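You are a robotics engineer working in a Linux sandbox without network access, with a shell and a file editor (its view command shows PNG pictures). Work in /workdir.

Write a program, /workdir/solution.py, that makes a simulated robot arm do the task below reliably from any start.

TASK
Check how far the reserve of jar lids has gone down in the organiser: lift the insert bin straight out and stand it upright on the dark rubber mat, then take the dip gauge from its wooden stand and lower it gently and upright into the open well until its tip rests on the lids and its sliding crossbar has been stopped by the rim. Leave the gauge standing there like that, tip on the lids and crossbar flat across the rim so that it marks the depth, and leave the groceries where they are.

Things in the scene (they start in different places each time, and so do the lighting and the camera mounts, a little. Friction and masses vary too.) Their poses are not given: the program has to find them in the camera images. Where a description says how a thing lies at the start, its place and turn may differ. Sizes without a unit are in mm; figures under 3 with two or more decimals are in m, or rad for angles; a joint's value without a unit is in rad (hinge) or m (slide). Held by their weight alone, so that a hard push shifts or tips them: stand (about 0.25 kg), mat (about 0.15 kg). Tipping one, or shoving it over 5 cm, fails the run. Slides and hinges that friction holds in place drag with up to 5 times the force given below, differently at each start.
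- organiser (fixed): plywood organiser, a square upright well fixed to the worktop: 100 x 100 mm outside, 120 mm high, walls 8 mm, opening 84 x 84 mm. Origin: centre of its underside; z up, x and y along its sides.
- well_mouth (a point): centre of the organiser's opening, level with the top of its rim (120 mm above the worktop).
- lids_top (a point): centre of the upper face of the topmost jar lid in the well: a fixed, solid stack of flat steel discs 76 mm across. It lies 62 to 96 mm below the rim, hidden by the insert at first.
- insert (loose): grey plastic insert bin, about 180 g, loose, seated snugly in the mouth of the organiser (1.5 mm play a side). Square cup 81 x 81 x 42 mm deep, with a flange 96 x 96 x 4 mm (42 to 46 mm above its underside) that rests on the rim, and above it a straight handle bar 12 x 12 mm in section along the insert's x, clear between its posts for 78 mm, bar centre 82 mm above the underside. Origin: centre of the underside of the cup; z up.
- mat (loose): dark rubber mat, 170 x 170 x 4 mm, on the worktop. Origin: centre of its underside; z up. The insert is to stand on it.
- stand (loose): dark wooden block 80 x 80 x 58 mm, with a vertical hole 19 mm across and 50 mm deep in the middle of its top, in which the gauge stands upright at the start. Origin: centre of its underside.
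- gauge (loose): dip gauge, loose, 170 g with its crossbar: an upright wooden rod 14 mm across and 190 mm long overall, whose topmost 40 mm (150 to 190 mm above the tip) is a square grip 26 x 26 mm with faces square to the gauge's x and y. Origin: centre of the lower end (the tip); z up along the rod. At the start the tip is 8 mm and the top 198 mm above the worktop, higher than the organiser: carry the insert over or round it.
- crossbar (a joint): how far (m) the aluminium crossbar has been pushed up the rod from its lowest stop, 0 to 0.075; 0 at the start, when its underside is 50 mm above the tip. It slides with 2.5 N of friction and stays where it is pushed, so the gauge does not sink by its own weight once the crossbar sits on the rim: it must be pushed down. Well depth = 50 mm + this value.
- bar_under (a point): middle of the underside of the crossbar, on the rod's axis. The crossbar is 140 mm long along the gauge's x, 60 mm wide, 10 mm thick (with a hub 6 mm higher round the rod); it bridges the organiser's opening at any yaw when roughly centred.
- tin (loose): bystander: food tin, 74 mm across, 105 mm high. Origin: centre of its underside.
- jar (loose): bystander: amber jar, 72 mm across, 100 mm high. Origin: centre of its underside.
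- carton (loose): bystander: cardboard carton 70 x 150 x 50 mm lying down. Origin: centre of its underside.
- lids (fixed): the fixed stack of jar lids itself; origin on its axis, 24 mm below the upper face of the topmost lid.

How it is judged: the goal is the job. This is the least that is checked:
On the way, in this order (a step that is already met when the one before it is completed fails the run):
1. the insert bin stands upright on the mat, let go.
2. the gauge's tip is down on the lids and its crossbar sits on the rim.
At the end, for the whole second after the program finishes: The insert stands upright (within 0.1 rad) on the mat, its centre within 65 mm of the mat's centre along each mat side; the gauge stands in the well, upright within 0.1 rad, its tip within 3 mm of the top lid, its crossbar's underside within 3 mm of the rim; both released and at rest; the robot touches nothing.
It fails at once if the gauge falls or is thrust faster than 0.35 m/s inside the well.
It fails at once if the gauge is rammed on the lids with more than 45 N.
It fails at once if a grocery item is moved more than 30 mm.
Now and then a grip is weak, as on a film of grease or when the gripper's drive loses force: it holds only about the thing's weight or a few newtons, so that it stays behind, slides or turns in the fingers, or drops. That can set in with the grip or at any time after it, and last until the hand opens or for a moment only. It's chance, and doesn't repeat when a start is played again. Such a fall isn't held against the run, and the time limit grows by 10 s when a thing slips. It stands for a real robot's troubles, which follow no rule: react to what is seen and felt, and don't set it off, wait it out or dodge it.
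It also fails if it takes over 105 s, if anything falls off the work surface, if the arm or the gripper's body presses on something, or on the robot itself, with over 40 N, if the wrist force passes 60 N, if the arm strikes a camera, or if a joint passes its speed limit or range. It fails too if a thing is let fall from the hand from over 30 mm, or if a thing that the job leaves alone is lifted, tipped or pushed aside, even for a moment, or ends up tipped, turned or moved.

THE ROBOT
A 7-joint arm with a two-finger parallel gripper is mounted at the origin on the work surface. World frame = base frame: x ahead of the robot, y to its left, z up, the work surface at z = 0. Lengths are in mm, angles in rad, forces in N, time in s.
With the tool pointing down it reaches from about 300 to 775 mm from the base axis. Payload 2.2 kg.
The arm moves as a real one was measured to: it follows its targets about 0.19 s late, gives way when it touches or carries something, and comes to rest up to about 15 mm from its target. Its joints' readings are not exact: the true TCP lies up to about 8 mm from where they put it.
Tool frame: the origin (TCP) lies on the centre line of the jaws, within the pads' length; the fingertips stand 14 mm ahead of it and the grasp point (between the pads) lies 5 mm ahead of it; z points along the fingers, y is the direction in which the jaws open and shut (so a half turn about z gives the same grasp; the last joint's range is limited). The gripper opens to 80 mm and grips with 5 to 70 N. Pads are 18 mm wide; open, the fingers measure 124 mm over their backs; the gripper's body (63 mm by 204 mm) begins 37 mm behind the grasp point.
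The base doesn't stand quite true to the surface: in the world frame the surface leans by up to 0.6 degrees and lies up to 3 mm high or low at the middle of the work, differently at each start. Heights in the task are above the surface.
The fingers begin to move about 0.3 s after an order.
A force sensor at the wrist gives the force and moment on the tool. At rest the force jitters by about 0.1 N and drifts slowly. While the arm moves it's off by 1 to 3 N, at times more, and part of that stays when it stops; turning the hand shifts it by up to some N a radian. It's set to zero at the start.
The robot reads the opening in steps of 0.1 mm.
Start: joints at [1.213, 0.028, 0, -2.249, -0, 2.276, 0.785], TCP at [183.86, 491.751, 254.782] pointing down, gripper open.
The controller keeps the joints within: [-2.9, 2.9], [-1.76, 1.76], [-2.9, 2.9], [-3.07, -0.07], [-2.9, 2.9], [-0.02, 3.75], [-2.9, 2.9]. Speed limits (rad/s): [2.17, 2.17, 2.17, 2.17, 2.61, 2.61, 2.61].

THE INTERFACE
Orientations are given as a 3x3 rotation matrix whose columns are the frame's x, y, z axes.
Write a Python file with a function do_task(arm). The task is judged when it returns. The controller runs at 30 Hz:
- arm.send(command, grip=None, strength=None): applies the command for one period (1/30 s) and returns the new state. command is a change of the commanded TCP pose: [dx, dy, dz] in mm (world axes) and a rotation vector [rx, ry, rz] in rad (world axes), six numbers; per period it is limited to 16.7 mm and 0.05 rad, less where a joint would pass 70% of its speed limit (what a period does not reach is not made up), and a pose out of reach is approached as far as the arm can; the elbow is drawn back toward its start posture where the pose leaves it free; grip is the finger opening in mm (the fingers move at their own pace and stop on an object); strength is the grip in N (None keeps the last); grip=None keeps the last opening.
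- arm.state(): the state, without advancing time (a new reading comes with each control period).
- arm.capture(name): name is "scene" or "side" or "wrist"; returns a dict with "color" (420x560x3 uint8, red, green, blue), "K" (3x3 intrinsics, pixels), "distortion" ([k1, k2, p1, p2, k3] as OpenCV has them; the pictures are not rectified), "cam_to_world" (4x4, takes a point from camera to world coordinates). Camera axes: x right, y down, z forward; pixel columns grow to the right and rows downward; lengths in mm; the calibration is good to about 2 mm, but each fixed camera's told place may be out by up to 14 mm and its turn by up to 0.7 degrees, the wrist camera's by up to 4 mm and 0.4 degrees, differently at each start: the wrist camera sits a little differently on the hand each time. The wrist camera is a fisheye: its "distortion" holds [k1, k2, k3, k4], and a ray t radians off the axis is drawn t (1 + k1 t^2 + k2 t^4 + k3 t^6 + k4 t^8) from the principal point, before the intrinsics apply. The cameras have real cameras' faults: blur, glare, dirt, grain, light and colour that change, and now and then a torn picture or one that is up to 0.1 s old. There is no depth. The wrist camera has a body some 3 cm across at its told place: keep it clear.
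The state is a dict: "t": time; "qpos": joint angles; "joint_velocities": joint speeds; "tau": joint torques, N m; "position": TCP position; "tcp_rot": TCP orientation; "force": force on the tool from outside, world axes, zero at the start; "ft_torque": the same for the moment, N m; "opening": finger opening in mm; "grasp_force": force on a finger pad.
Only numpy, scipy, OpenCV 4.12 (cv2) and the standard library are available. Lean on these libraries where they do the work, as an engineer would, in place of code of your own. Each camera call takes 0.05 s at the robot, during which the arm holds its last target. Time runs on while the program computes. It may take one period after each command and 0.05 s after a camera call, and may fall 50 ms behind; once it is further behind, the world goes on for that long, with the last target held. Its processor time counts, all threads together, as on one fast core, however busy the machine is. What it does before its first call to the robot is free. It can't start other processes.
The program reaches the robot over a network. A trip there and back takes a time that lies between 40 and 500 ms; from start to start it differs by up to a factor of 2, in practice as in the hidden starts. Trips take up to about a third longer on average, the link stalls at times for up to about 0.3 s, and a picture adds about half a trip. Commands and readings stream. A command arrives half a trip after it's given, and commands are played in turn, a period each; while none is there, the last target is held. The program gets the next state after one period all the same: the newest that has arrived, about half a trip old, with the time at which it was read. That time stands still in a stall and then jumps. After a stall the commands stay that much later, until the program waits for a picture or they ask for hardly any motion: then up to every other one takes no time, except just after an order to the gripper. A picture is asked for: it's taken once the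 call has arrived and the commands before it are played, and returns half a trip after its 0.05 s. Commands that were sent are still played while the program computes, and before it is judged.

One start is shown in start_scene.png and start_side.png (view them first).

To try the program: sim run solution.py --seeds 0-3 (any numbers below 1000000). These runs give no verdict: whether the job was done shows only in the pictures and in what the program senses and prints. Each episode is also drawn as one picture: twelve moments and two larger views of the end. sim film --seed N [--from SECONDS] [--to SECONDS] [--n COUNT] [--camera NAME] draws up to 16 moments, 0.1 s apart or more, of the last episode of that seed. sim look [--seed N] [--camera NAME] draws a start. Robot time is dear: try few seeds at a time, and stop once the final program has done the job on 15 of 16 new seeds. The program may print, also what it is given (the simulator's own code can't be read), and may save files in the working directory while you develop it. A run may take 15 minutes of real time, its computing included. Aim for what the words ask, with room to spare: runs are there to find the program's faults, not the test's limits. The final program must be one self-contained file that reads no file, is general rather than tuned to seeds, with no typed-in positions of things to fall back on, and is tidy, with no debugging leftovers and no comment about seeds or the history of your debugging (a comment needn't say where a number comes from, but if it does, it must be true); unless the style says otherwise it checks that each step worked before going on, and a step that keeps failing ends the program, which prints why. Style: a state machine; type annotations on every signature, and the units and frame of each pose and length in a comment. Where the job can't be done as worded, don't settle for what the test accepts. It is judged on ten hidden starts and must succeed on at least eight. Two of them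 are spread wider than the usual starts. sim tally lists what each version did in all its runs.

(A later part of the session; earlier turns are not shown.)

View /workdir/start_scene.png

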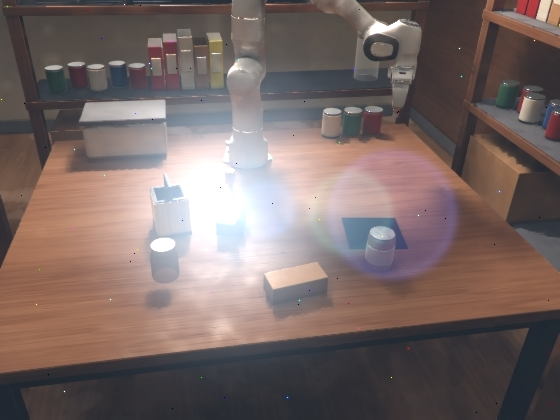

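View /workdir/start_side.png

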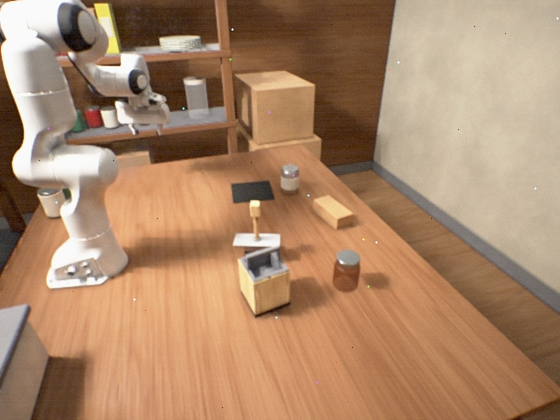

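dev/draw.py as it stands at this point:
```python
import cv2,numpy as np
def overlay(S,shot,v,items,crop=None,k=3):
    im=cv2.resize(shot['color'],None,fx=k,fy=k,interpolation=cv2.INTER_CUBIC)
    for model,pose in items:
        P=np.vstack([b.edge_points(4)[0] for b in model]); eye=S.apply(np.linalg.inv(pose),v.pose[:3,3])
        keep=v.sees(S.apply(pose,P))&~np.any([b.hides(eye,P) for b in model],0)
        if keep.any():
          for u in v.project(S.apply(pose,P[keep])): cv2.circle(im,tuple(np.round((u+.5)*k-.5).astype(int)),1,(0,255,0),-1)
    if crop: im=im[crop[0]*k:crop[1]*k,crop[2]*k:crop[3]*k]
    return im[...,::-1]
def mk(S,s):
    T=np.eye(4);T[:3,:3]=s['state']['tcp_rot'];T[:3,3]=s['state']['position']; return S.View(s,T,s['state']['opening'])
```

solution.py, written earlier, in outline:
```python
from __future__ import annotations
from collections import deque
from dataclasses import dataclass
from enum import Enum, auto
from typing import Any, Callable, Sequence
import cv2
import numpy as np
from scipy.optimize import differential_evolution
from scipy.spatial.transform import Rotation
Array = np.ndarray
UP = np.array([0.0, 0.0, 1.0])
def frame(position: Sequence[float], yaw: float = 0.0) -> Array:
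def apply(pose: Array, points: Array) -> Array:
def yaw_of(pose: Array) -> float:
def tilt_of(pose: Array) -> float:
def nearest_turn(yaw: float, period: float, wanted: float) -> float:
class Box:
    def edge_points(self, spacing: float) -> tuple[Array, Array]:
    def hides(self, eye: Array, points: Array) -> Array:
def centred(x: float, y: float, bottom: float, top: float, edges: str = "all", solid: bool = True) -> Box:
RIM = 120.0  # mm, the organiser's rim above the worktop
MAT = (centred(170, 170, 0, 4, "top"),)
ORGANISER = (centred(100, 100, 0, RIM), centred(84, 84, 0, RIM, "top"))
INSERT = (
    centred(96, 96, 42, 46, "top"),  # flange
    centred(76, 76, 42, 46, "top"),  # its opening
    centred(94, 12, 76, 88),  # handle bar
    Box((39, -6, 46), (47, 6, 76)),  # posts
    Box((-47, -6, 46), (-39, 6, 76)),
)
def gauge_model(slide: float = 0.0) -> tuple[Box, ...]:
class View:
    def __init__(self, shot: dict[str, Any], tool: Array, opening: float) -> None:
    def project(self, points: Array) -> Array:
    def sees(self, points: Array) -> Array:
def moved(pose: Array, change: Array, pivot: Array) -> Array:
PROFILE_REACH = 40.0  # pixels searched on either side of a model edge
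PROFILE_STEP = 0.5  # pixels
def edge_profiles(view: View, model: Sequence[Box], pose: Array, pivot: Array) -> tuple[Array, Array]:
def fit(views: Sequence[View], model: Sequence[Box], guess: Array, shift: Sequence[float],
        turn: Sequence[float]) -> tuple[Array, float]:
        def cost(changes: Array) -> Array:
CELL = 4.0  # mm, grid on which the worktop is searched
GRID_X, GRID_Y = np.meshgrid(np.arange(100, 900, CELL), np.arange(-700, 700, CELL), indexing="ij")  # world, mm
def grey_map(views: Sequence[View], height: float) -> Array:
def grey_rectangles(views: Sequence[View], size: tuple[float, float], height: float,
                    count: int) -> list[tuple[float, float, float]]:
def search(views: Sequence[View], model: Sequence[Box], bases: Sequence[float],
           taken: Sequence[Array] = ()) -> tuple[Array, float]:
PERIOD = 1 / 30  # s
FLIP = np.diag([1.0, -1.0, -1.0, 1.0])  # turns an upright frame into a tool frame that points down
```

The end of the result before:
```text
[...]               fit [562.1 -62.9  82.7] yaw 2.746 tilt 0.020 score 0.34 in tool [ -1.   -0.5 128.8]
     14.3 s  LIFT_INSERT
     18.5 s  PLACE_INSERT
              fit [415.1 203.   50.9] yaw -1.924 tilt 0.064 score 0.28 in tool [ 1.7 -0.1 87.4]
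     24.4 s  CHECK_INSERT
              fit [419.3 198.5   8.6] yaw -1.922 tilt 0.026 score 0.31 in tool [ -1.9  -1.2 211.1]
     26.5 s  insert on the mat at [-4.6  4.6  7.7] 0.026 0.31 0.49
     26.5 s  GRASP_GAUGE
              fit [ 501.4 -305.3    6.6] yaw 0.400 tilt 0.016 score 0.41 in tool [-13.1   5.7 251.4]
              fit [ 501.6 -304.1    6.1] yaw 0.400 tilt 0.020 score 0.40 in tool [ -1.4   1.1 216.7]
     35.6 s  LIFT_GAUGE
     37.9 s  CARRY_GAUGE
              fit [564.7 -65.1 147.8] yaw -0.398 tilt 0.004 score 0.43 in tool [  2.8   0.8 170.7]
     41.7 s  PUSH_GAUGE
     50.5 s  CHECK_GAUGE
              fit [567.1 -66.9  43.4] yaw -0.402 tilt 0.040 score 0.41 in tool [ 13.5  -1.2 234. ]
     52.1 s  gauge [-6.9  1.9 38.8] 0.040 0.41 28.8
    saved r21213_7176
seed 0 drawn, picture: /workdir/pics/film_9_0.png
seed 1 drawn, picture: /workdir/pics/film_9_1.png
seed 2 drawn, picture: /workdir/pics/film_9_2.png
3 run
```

View /workdir/pics/film_9_0.png

```bash
cd /workdir/dev; cat > lg.py <<'EOF'
import pickle,sys,numpy as np,cv2
sys.path.insert(0,'/workdir'); import solution as S
from draw import *
np.set_printoptions(precision=1,suppress=True,linewidth=170)
sh,log,fits=pickle.load(open(f'data/{sys.argv[1]}.pkl','rb'))
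k=np.array([1,1,1,1e3,1e3,1e3])
for a in sys.argv[2:]:
  t0,t1,st=map(float,a.split(':'))
  for g,b,s,n in [l for l in log if t0<=l[2]['t']<=t1][::int(st)]:
    T=np.eye(4);T[:3,:3]=s['tcp_rot'];T[:3,3]=s['position']; p=S.Hand.place_of(T,g[5])
    print('%.2f'%s['t'],n[:6],'z %.1f'%p[2],'err',(p-g)*k,'trim',b[:3],'F',np.array(s['force']),'o %.1f gf %.1f'%(s['opening'],s['grasp_force']))
ims=[overlay(S,sh[i],mk(S,sh[i]),[([S.Box(*b) for b in m],p)],(100,350,160,400),2) for i,m,p in fits][-12:]
while len(ims)%4: ims.append(np.zeros((500,480,3),np.uint8))
cv2.imwrite('a.png',np.vstack([np.hstack(ims[i:i+4]) for i in range(0,len(ims),4)]))
EOF
python3 lg.py r21215_7173 11:17:5 22:25.5:5 41:52:5
```

View /workdir/dev/a.png

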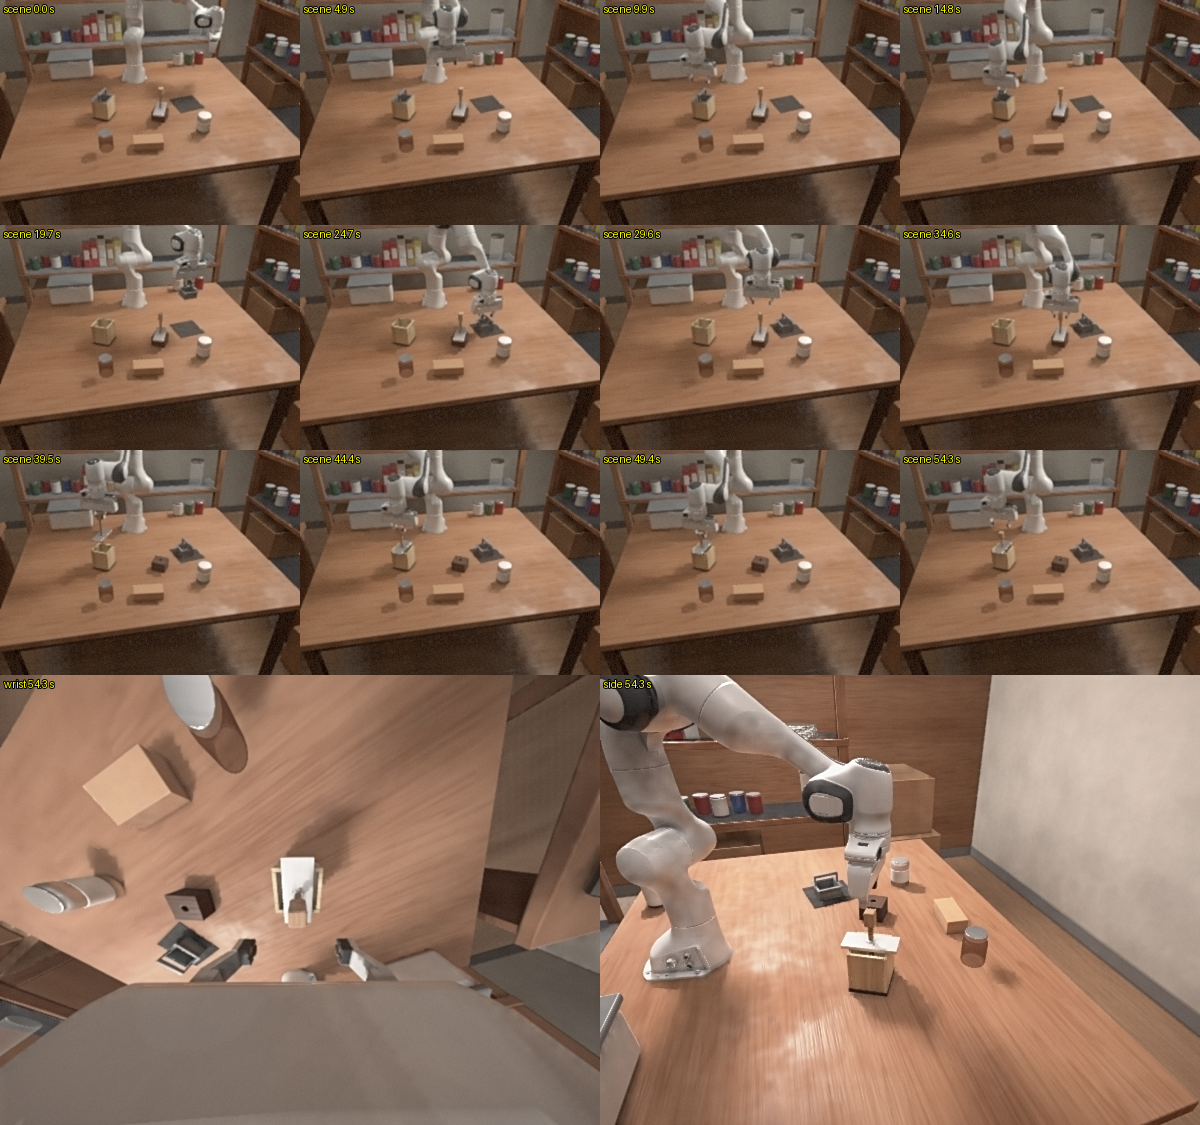

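```text
11.00 GRASP_ z 219.6 err [-2.6  1.7  2.5  3.2 -2.8 -1.1] trim [ 2.2 -0.7  1.7] F [ 0.7 -0.7 -0. ] o 80.5 gf 0.0
11.18 GRASP_ z 219.6 err [-2.6  1.7  6.5  3.2 -2.8 -1.4] trim [ 2.8 -1.1  1.2] F [ 0.3 -0.8 -0.1] o 80.5 gf 0.0
11.34 GRASP_ z 219.5 err [-2.6  1.7 15.1  3.2 -2.6 -1.6] trim [ 3.8 -1.7  0.7] F [ 0.4 -0.5  0. ] o 80.5 gf 0.0
11.51 GRASP_ z 217.3 err [-2.   1.3 24.1  2.5 -3.2 -2. ] trim [ 4.2 -2.   0.4] F [ 0.4 -0.7 -0.2] o 76.4 gf 0.0
11.68 GRASP_ z 210.4 err [-0.7  0.3 28.3  0.4 -3.9 -2.2] trim [ 4.2 -2.   0.9] F [ 0.3 -1.4  0.8] o 60.7 gf 0.0
11.84 GRASP_ z 199.3 err [ 0.8 -0.7 25.2 -1.9 -2.2 -2.6] trim [ 3.9 -1.8  0.7] F [ 0.1 -1.3  0.3] o 55.2 gf 0.0
12.01 GRASP_ z 187.5 err [ 1.7 -0.9 16.2 -2.8  0.7 -3.6] trim [ 3.3 -1.7  0.6] F [ 0.4 -1.3 -0.6] o 55.0 gf 0.0
12.18 GRASP_ z 177.8 err [ 1.9 -0.7  6.6 -2.7  2.8 -5.1] trim [ 2.8 -1.6  0.8] F [ 0.6 -0.9 -0.4] o 55.0 gf 0.0
12.34 GRASP_ z 172.7 err [ 1.7 -0.7  1.4 -2.3  3.9 -6.5] trim [ 2.3 -1.5  0.7] F [ 0.4 -0.5 -0.1] o 55.0 gf 0.0
12.52 GRASP_ z 172.1 err [ 1.7 -0.9  0.9 -1.7  3.2 -7.2] trim [ 1.9 -1.2  0.7] F [ 0.5 -0.5 -0.1] o 55.0 gf 0.0
12.68 GRASP_ z 172.1 err [ 1.7 -1.   0.8 -1.2  2.2 -7.4] trim [ 1.4 -0.9  0.5] F [ 0.4 -0.7  0.1] o 55.0 gf 0.0
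12.84 GRASP_ z 171.7 err [ 1.6 -0.8  0.5 -0.7  1.4 -7.4] trim [ 0.9 -0.7  0.3] F [ 0.4 -0.6  0.3] o 55.0 gf 0.0
13.01 GRASP_ z 171.3 err [ 1.4 -0.5 -0.  -0.2  1.3 -7.1] trim [ 0.6 -0.6  0.4] F [ 0.7 -0.9  0.2] o 55.0 gf 0.0
13.18 GRASP_ z 170.8 err [ 1.1 -0.1 -0.5  0.3  1.2 -7. ] trim [ 0.6 -0.6  0.4] F [ 0.5 -0.6  0.1] o 55.0 gf 0.0
13.34 GRASP_ z 170.4 err [ 0.9  0.  -0.8  0.7  1.2 -7.1] trim [ 0.6 -0.6  0.4] F [ 0.4 -0.6  0.1] o 55.0 gf 0.0
13.51 GRASP_ z 170.4 err [ 0.9  0.1 -0.9  1.1  1.1 -7.1] trim [ 0.6 -0.6  0.4] F [ 0.4 -0.7  0.2] o 54.9 gf 0.0
13.68 GRASP_ z 170.4 err [ 0.9  0.1 -0.9  1.5  1.  -7.2] trim [ 0.6 -0.6  0.4] F [ 0.4 -0.6  0.1] o 41.7 gf 0.0
13.85 GRASP_ z 170.4 err [ 0.9  0.1 -0.9  1.9  1.  -7.2] trim [ 0.6 -0.6  0.4] F [ 0.4 -0.7  0.1] o 24.3 gf 0.0
14.01 GRASP_ z 170.6 err [ 1.9  1.5 -0.7  3.2 -0.1 -5.3] trim [ 0.6 -0.6  0.4] F [ 0.8 -0.5 -0.4] o 11.4 gf 70.0
14.18 LIFT_I z 170.4 err [ 2.   2.2 -1.3  3.5  0.2 -4. ] trim [ 0.6 -0.6  0.4] F [0.5 0.6 1.5] o 11.4 gf 70.0
14.35 LIFT_I z 170.4 err [ 2.   2.1 -4.7  3.8  0.1 -4.4] trim [ 0.6 -0.6  0.4] F [0.7 0.2 1.3] o 11.4 gf 70.0
14.51 LIFT_I z 170.4 err [  2.    1.9 -11.3   4.    0.   -4.7] trim [ 0.6 -0.6  0.4] F [0.8 0.3 1.1] o 11.4 gf 70.0
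14.68 LIFT_I z 170.4 err [  1.9   1.8 -19.6   4.3  -0.1  -4.9] trim [ 0.6 -0.6  0.4] F [ 0.7 -0.4 -0.8] o 11.4 gf 70.0
14.84 LIFT_I z 171.6 err [  1.8   0.9 -26.8   4.4  -2.4  -6.8] trim [ 0.6 -0.6  0.4] F [ 0.1 -0.7 -2.2] o 11.4 gf 70.0
15.01 LIFT_I z 176.5 err [  2.5   0.4 -30.2   4.8  -8.7  -7.2] trim [ 0.6 -0.6  0.4] F [-1.2 -0.4 -2.5] o 11.4 gf 70.0
15.18 LIFT_I z 183.7 err [  2.3   1.  -31.3   5.9 -10.9  -6.7] trim [ 0.6 -0.6  0.4] F [-0.4 -0.  -1.8] o 11.4 gf 70.0
15.34 LIFT_I z 192.9 err [  2.    1.6 -29.3   7.  -13.2  -6.1] trim [ 0.2 -0.8  0.4] F [-0.3 -0.7 -2.3] o 11.4 gf 70.0
15.51 LIFT_I z 202.4 err [  2.2   1.9 -36.8   8.2 -12.8  -5.7] trim [-0.8 -1.7  0.4] F [ 0.2 -0.9 -1.7] o 11.4 gf 70.0
15.68 LIFT_I z 211.1 err [  2.4   2.  -61.3   9.3 -10.6  -5.3] trim [-1.2 -2.1  0.4] F [ 1.2 -0.7 -2.1] o 11.4 gf 70.0
15.85 LIFT_I z 222.8 err [  2.    1.5 -82.8   9.6  -2.6  -5.3] trim [-1.2 -2.1  0.4] F [ 0.6 -0.4 -2.9] o 11.4 gf 70.0
16.01 LIFT_I z 248.6 err [  2.9   0.2 -73.9   9.7   3.1  -3.8] trim [-1.2 -2.1  0.4] F [-0.1 -0.6 -1.5] o 11.4 gf 70.0
16.18 LIFT_I z 285.7 err [  3.9  -0.3 -37.3  11.2  -0.5  -2.6] trim [-1.2 -2.1  0.4] F [ 0.3 -0.9 -0.8] o 11.4 gf 70.0
16.34 LIFT_I z 312.8 err [  3.1   0.  -10.2  12.2  -8.7  -2.2] trim [-1.7 -2.1  0.4] F [ 0.9 -1.2 -0.2] o 11.4 gf 70.0
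16.51 LIFT_I z 318.4 err [  2.7  -7.3  -4.6  12.1 -10.8 -12. ] trim [-3.  -2.1  0.4] F [ 0.5 -0.4 -2. ] o 11.4 gf 70.0
16.68 LIFT_I z 318.1 err [  3.6 -26.1  -4.9  10.8  -8.2 -35.3] trim [-3.  -2.1  0.8] F [ 0.5 -0.5 -1.6] o 11.4 gf 70.0
16.85 LIFT_I z 317.5 err [  5.6 -52.7  -5.5   6.6  -1.7 -65.1] trim [-3.1 -2.1  3.6] F [ 0.5 -1.3 -1.2] o 11.4 gf 70.0
22.01 PLACE_ z 134.1 err [ 2.6  1.6  9.3 -2.1  1.1  0.4] trim [1.7 0.5 4.2] F [ 0.5  0.1 -1.3] o 11.4 gf 70.0
22.18 PLACE_ z 132.3 err [ 1.4  0.1 11.6 -2.5 -0.1 -0.4] trim [1.3 0.6 4.2] F [ 0.3 -0.3 -1.5] o 11.4 gf 70.0
22.32 PLACE_ z 129.7 err [ 0.2 -0.7 13.2 -2.1 -1.9 -0.1] trim [1.4 0.9 4.2] F [ 0.5 -0.  -1.5] o 11.4 gf 70.0
22.49 PLACE_ z 125.7 err [-0.7 -0.8 13.4 -1.5 -2.5  0.5] trim [1.8 1.1 4.2] F [ 0.1 -0.2 -1.6] o 11.4 gf 70.0
22.68 PLACE_ z 121.0 err [-1.  -0.8 12.8 -1.3 -1.7  0.7] trim [2.  1.3 4.2] F [ 0.3 -0.8 -1.6] o 11.4 gf 70.0
22.83 PLACE_ z 116.9 err [-1.2 -0.9 12.9 -1.1 -1.1  0.6] trim [2.3 1.6 4.2] F [ 0.9  0.2 -1.4] o 11.4 gf 70.0
22.99 PLACE_ z 112.9 err [-1.2 -1.  13.1 -0.8 -1.1  0.3] trim [2.7 1.9 4.2] F [-0.1  0.  -1.7] o 11.4 gf 70.0
23.17 PLACE_ z 108.5 err [-1.4 -1.1 12.9 -0.6 -0.9  0.3] trim [3.1 2.2 4.2] F [ 0.1 -0.1 -1.5] o 11.4 gf 70.0
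23.32 PLACE_ z 104.6 err [-1.6 -1.2 13.1 -0.5 -0.9  0.3] trim [3.6 2.5 4.2] F [ 0.2 -0.1 -1.5] o 11.4 gf 70.0
23.51 PLACE_ z 100.0 err [-1.9 -1.3 12.7 -0.4 -0.8  0.4] trim [4.1 2.9 4.2] F [ 0.3  0.3 -1.5] o 11.4 gf 70.0
23.67 PLACE_ z 99.2 err [-1.7 -1.7 16.  -1.3 -1.2  0.1] trim [4.5 3.5 4.2] F [-3.4 -3.2  6.4] o 11.4 gf 70.0
23.82 PLACE_ z 99.1 err [-1.6 -1.8  7.9 -2.5 -1.7  0.5] trim [4.5 3.5 4.2] F [-3.5 -3.4  8.5] o 11.4 gf 70.0
24.01 PLACE_ z 99.2 err [-1.6 -1.6  8.  -3.3 -2.6  1.2] trim [4.5 3.5 4.2] F [-4.1 -3.7  8.4] o 11.7 gf 40.0
24.17 PLACE_ z 99.2 err [-1.6 -1.6  8.  -3.9 -2.9  1.5] trim [4.5 3.5 4.2] F [-3.  -2.9  5.7] o 11.8 gf 15.6
24.33 PLACE_ z 97.9 err [-0.6 -0.9  6.8 -3.1 -5.5  1.9] trim [4.5 3.5 4.2] F [ 0.4 -0.6  0.3] o 24.9 gf 0.0
24.50 PLACE_ z 96.8 err [-0.1 -0.4  5.6 -3.6 -5.7  2.3] trim [4.5 3.5 4.2] F [ 0.3 -0.7  0. ] o 41.5 gf 0.0
24.67 PLACE_ z 96.6 err [ 0.2 -0.3  5.5 -4.3 -6.   2.7] trim [4.5 3.5 4.2] F [ 0.2 -0.2  0.1] o 58.2 gf 0.0
24.83 PLACE_ z 96.7 err [ 0.3 -0.3  5.5 -5.  -6.4  2.9] trim [4.5 3.5 4.2] F [ 0.2 -0.1  0.2] o 74.9 gf 0.0
25.01 PLACE_ z 96.7 err [ 0.3 -0.4  5.5 -5.7 -6.7  3.1] trim [4.5 3.5 4.2] F [-0.  -0.3  0.3] o 79.8 gf 0.0
25.17 CHECK_ z 96.6 err [-0.  -0.  -0.5 -6.4 -7.   3.3] trim [ 4.2  3.9 -1.3] F [ 0.3 -0.2 -0. ] o 80.0 gf 0.0
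25.33 CHECK_ z 96.6 err [  0.   -0.1 -17.4  -7.   -7.2   3.6] trim [ 4.2  3.9 -1.3] F [ 0.2 -0.2 -0. ] o 80.0 gf 0.0
41.02 CARRY_ z 294.8 err [ -3.1  -1.   32.3 -10.7  -5.8   1.7] trim [ 2.8 -2.8  4.6] F [ 0.6 -0.8 -1.6] o 25.5 gf 70.0
41.19 CARRY_ z 274.8 err [ -1.   -0.7  12.3 -15.8  10.5   3.4] trim [ 2.7 -2.6  4.8] F [ 0.3 -0.8 -1.8] o 25.5 gf 70.0
41.35 CARRY_ z 264.0 err [  0.1  -0.7   1.5 -16.2  20.2   2.2] trim [ 2.7 -2.5  4.7] F [ 0.8 -0.6 -2.7] o 25.5 gf 70.0
41.52 CARRY_ z 262.4 err [  0.5  -1.1  -0.1 -11.8  19.8   0.7] trim [ 2.6 -2.2  4.7] F [ 0.3 -0.8 -1.9] o 25.5 gf 70.0
41.69 CARRY_ z 262.9 err [ 1.6 -2.   0.4 -7.  13.2 -0.3] trim [ 2.1 -1.6  4.7] F [ 0.3 -0.8 -1.6] o 25.5 gf 70.0
41.85 PUSH_G z 262.9 err [ 2.4 -2.4  3.1 -3.9  7.7 -0.4] trim [ 1.2 -0.8  4.7] F [-0.1 -0.6 -1.7] o 25.5 gf 70.0
42.02 PUSH_G z 262.1 err [ 2.5 -2.   5.  -2.3  5.8 -0.1] trim [ 0.5 -0.3  4.7] F [ 0.5 -0.7 -1.6] o 25.5 gf 70.0
42.19 PUSH_G z 260.1 err [ 2.1 -1.3  5.6 -1.2  4.   0.2] trim [-0.   0.   4.7] F [ 0.9 -0.6 -1.6] o 25.5 gf 70.0
42.35 PUSH_G z 257.5 err [ 1.2 -0.6  5.7 -0.3  2.4  0.4] trim [-0.3  0.1  4.7] F [ 0.7 -0.9 -1.8] o 25.5 gf 70.0
42.51 PUSH_G z 255.1 err [ 0.3 -0.1  6.   0.3  1.1  0.5] trim [-0.3  0.1  4.7] F [ 0.5 -1.  -1.6] o 25.5 gf 70.0
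42.68 PUSH_G z 254.3 err [ 0.3 -0.2  7.8  1.  -1.9  0.5] trim [-0.2  0.1  4.7] F [ 0.2 -0.6  0.6] o 25.5 gf 70.0
42.85 PUSH_G z 253.9 err [ 0.6 -0.4 10.1  1.4 -5.1  0.5] trim [-0.5  0.3  4.7] F [-0.2 -0.3  2.2] o 25.5 gf 70.0
43.02 PUSH_G z 253.7 err [ 0.8 -0.6 12.5  1.7 -7.6  0.5] trim [-0.8  0.5  4.7] F [-0.8 -0.1  3.8] o 25.5 gf 70.0
43.19 PUSH_G z 253.5 err [ 0.9 -0.6 15.   1.6 -9.1  0.5] trim [-1.   0.6  4.7] F [-1.   0.1  5.4] o 25.5 gf 70.0
43.35 PUSH_G z 253.4 err [ 0.9 -0.7 17.6  1.5 -9.8  0.5] trim [-1.3  0.8  4.7] F [-1.4  0.2  6.9] o 25.5 gf 70.0
43.52 PUSH_G z 253.1 err [  0.9  -0.6  20.    1.5 -10.3   0.5] trim [-1.6  1.   4.7] F [-1.4  0.1  7.4] o 25.5 gf 70.0
43.68 PUSH_G z 252.2 err [  0.6  -0.4  21.7   1.5 -11.3   0.6] trim [-1.7  1.1  4.7] F [-1.3 -0.1  7.5] o 25.5 gf 70.0
43.85 PUSH_G z 250.9 err [  0.2  -0.2  23.1   1.4 -12.7   0.7] trim [-1.7  1.1  4.7] F [-0.8 -0.3  7.3] o 25.5 gf 70.0
44.02 PUSH_G z 249.8 err [ -0.1   0.   24.7   1.4 -14.1   0.7] trim [-1.7  1.2  4.7] F [-0.1 -0.6  7.5] o 25.5 gf 70.0
44.17 PUSH_G z 248.9 err [ -0.3   0.1  26.4   1.4 -14.6   0.8] trim [-1.6  1.1  4.7] F [ 0.  -0.2  7.6] o 25.5 gf 70.0
44.35 PUSH_G z 247.5 err [ -0.2   0.1  27.7   1.2 -13.4   0.9] trim [-1.5  1.   4.7] F [-0.6 -0.8  7. ] o 25.5 gf 70.0
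44.52 PUSH_G z 245.1 err [ -0.1   0.1  27.9   1.  -11.    1. ] trim [-1.5  1.   4.7] F [ 0.5 -0.5  7.4] o 25.5 gf 70.0
44.68 PUSH_G z 242.2 err [ 0.1  0.  27.7  0.7 -8.2  1.2] trim [-1.5  1.   4.7] F [ 0.2 -1.   7.4] o 25.5 gf 70.0
44.85 PUSH_G z 239.4 err [ 0.3 -0.  27.6  0.5 -5.6  1.4] trim [-1.6  1.   4.7] F [ 0.2 -0.4  7.4] o 25.5 gf 70.0
45.02 PUSH_G z 236.7 err [ 0.4 -0.1 27.6  0.3 -3.3  1.5] trim [-1.8  1.1  4.7] F [ 0.6 -1.   7.7] o 25.5 gf 70.0
45.18 PUSH_G z 234.2 err [ 0.6 -0.1 27.7  0.2 -1.2  1.6] trim [-1.9  1.1  4.7] F [ 0.4 -0.9  7.4] o 25.5 gf 70.0
45.35 PUSH_G z 231.6 err [ 0.8 -0.2 27.8  0.1  0.9  1.7] trim [-2.1  1.2  4.7] F [ 0.2 -0.9  7.4] o 25.5 gf 70.0
45.52 PUSH_G z 228.8 err [ 0.8 -0.2 27.6 -0.   2.3  1.8] trim [-2.4  1.2  4.7] F [ 0.1 -0.9  7.3] o 25.5 gf 70.0
45.67 PUSH_G z 226.3 err [ 0.8 -0.2 27.8 -0.1  2.5  1.9] trim [-2.6  1.3  4.7] F [ 0.  -0.7  7.4] o 25.5 gf 70.0
45.86 PUSH_G z 223.3 err [ 0.6 -0.1 27.5 -0.1  1.9  2.1] trim [-2.8  1.3  4.7] F [ 0.3 -0.5  7.3] o 25.5 gf 70.0
46.01 PUSH_G z 220.9 err [ 0.5  0.  27.8 -0.1  1.2  2.1] trim [-2.9  1.3  4.7] F [ 0.3 -0.4  7.2] o 25.5 gf 70.0
46.19 PUSH_G z 218.0 err [ 0.3  0.1 27.5  0.   0.4  2.2] trim [-3.   1.2  4.7] F [ 0.2 -0.7  7.3] o 25.5 gf 70.0
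46.35 PUSH_G z 215.4 err [ 0.2  0.2 27.6  0.2  0.   2. ] trim [-3.   1.2  4.7] F [ 0.1 -0.7  6.9] o 25.5 gf 70.0
46.52 PUSH_G z 212.8 err [ 0.1  0.3 27.6  0.3 -0.1  1.9] trim [-3.   1.1  4.7] F [ 0.3 -0.1  7. ] o 25.5 gf 70.0
46.68 PUSH_G z 211.8 err [ 0.2  0.2 29.3  0.4 -0.7  1.9] trim [-3.1  1.   4.7] F [-0.7  0.  10.4] o 25.5 gf 70.0
46.84 PUSH_G z 211.7 err [ 0.3  0.2 31.8  0.5 -1.2  1.8] trim [-3.2  1.   4.7] F [-1.1  0.6 12. ] o 25.5 gf 70.0
47.02 PUSH_G z 211.7 err [ 0.4  0.1 34.   0.6 -2.3  1.8] trim [-3.3  1.   4.7] F [-1.6  0.7 13.9] o 25.5 gf 70.0
47.19 PUSH_G z 211.6 err [ 0.5 -0.  35.8  0.6 -3.4  1.7] trim [-3.4  1.   4.7] F [-1.7  1.1 15.5] o 25.5 gf 70.0
47.35 PUSH_G z 211.6 err [ 0.6 -0.1 37.3  0.7 -4.2  1.7] trim [-3.6  1.   4.7] F [-2.   0.9 16.9] o 25.5 gf 70.0
47.52 PUSH_G z 211.6 err [ 0.6 -0.1 38.5  0.7 -4.8  1.6] trim [-3.8  1.   4.7] F [-2.2  1.  18.2] o 25.5 gf 70.0
47.68 PUSH_G z 211.5 err [ 0.8 -0.2 36.9  0.8 -5.1  1.6] trim [-3.8  1.1  4.7] F [-2.5  1.4 19.4] o 25.5 gf 70.0
47.86 PUSH_G z 211.5 err [ 1.  -0.3 33.4  0.9 -5.2  1.6] trim [-3.8  1.1  4.7] F [-2.2  1.5 19.8] o 25.5 gf 70.0
48.02 PUSH_G z 211.5 err [ 1.3 -0.4 29.8  0.9 -5.2  1.6] trim [-3.8  1.1  4.7] F [-2.3  1.6 20. ] o 25.5 gf 70.0
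48.18 PUSH_G z 211.5 err [ 1.5 -0.5 26.2  0.9 -5.3  1.6] trim [-3.8  1.1  4.7] F [-2.4  1.4 20.1] o 25.5 gf 70.0
48.35 PUSH_G z 211.5 err [ 1.8 -0.6 22.6  1.  -5.3  1.6] trim [-3.8  1.1  4.7] F [-2.2  1.2 18. ] o 25.5 gf 70.0
48.52 PUSH_G z 211.6 err [ 2.  -0.7 19.5  1.  -5.4  1.6] trim [-3.8  1.1  4.7] F [-1.6  1.1 15.9] o 25.5 gf 70.0
48.68 PUSH_G z 211.6 err [ 2.1 -0.7 16.7  1.1 -5.5  1.6] trim [-3.8  1.1  4.7] F [-1.4  0.9 13.9] o 25.5 gf 70.0
48.85 PUSH_G z 211.7 err [ 2.2 -0.8 14.4  1.1 -5.7  1.6] trim [-3.8  1.1  4.7] F [-1.   0.8 12.2] o 25.5 gf 70.0
49.02 PUSH_G z 211.7 err [ 2.2 -0.7 12.3  1.2 -5.7  1.6] trim [-3.8  1.1  4.7] F [-0.8  0.6 10.8] o 25.5 gf 70.0
49.18 PUSH_G z 211.8 err [ 2.2 -0.8 10.6  1.2 -5.8  1.5] trim [-3.8  1.1  4.7] F [-0.6  0.7  9.2] o 25.5 gf 70.0
49.34 PUSH_G z 211.8 err [ 2.2 -0.7  9.1  1.2 -5.9  1.6] trim [-3.8  1.1  4.7] F [-0.5  0.4  8.5] o 25.5 gf 70.0
49.52 PUSH_G z 211.8 err [ 2.2 -0.8  7.8  1.3 -5.9  1.6] trim [-3.8  1.1  4.7] F [-0.2  0.2  7.5] o 25.5 gf 70.0
49.69 PUSH_G z 211.9 err [ 2.2 -0.7  7.4  1.3 -5.9  1.5] trim [-3.8  1.1  4.7] F [0.3 0.  6.6] o 25.5 gf 70.0
49.85 PUSH_G z 211.9 err [ 2.2 -0.7  7.4  1.3 -5.8  1.6] trim [-3.8  1.1  4.7] F [ 0.6 -0.   5.8] o 25.5 gf 70.0
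50.02 PUSH_G z 211.9 err [ 2.1 -0.8  7.4  1.4 -5.6  1.4] trim [-3.8  1.1  4.7] F [0.5 0.1 5.4] o 25.8 gf 40.0
50.19 PUSH_G z 211.8 err [ 2.  -0.7  7.3  1.4 -5.   1.4] trim [-3.8  1.1  4.7] F [ 0.8 -0.8  0.8] o 26.9 gf 0.0
50.35 PUSH_G z 209.2 err [-1.   0.1  4.7  1.7  3.2 -0. ] trim [-3.8  1.1  4.7] F [ 0.4 -0.6  0.3] o 40.7 gf 0.0
50.52 PUSH_G z 208.3 err [-2.   0.3  3.8  1.8  5.3 -0.7] trim [-3.8  1.1  4.7] F [ 0.5 -0.5 -0.2] o 57.3 gf 0.0
50.68 PUSH_G z 208.3 err [-1.9  0.4  3.8  1.8  5.3 -0.5] trim [-3.8  1.1  4.7] F [ 0.6 -0.3  0.2] o 74.0 gf 0.0
50.73 PUSH_G z 208.3 err [-1.9  0.4  3.8  1.8  5.3 -0.5] trim [-3.8  1.1  4.7] F [ 0.3 -0.6  0.1] o 77.8 gf 0.0
51.02 PUSH_G z 208.3 err [-1.9  0.4  3.8  1.9  5.3 -0.4] trim [-3.8  1.1  4.7] F [ 0.5 -0.7 -0.1] o 80.0 gf 0.0
51.18 CHECK_ z 208.3 err [ 0.  -0.  -8.6  1.9  5.3 -0.4] trim [-1.9  0.7  0.9] F [ 0.4 -0.5  0.1] o 80.0 gf 0.0
51.36 CHECK_ z 208.3 err [  0.    0.  -30.    1.9   5.3  -0.5] trim [-1.9  0.7  0.9] F [ 0.5 -0.7 -0. ] o 80.0 gf 0.0
51.52 CHECK_ z 209.3 err [ -0.2   0.2 -52.9   2.    7.3  -0.4] trim [-1.9  0.6  0.9] F [ 0.5 -0.6 -0.6] o 80.0 gf 0.0
51.68 CHECK_ z 221.7 err [  0.2  -0.  -55.3   2.1  11.7  -0.7] trim [-1.9  0.6  0.9] F [-0.1 -0.2 -0.4] o 80.0 gf 0.0
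51.85 CHECK_ z 247.0 err [  1.4  -0.7 -31.3   2.    8.9  -1.3] trim [-1.9  0.6  0.9] F [-0.1 -1.7  0. ] o 80.0 gf 0.0
```

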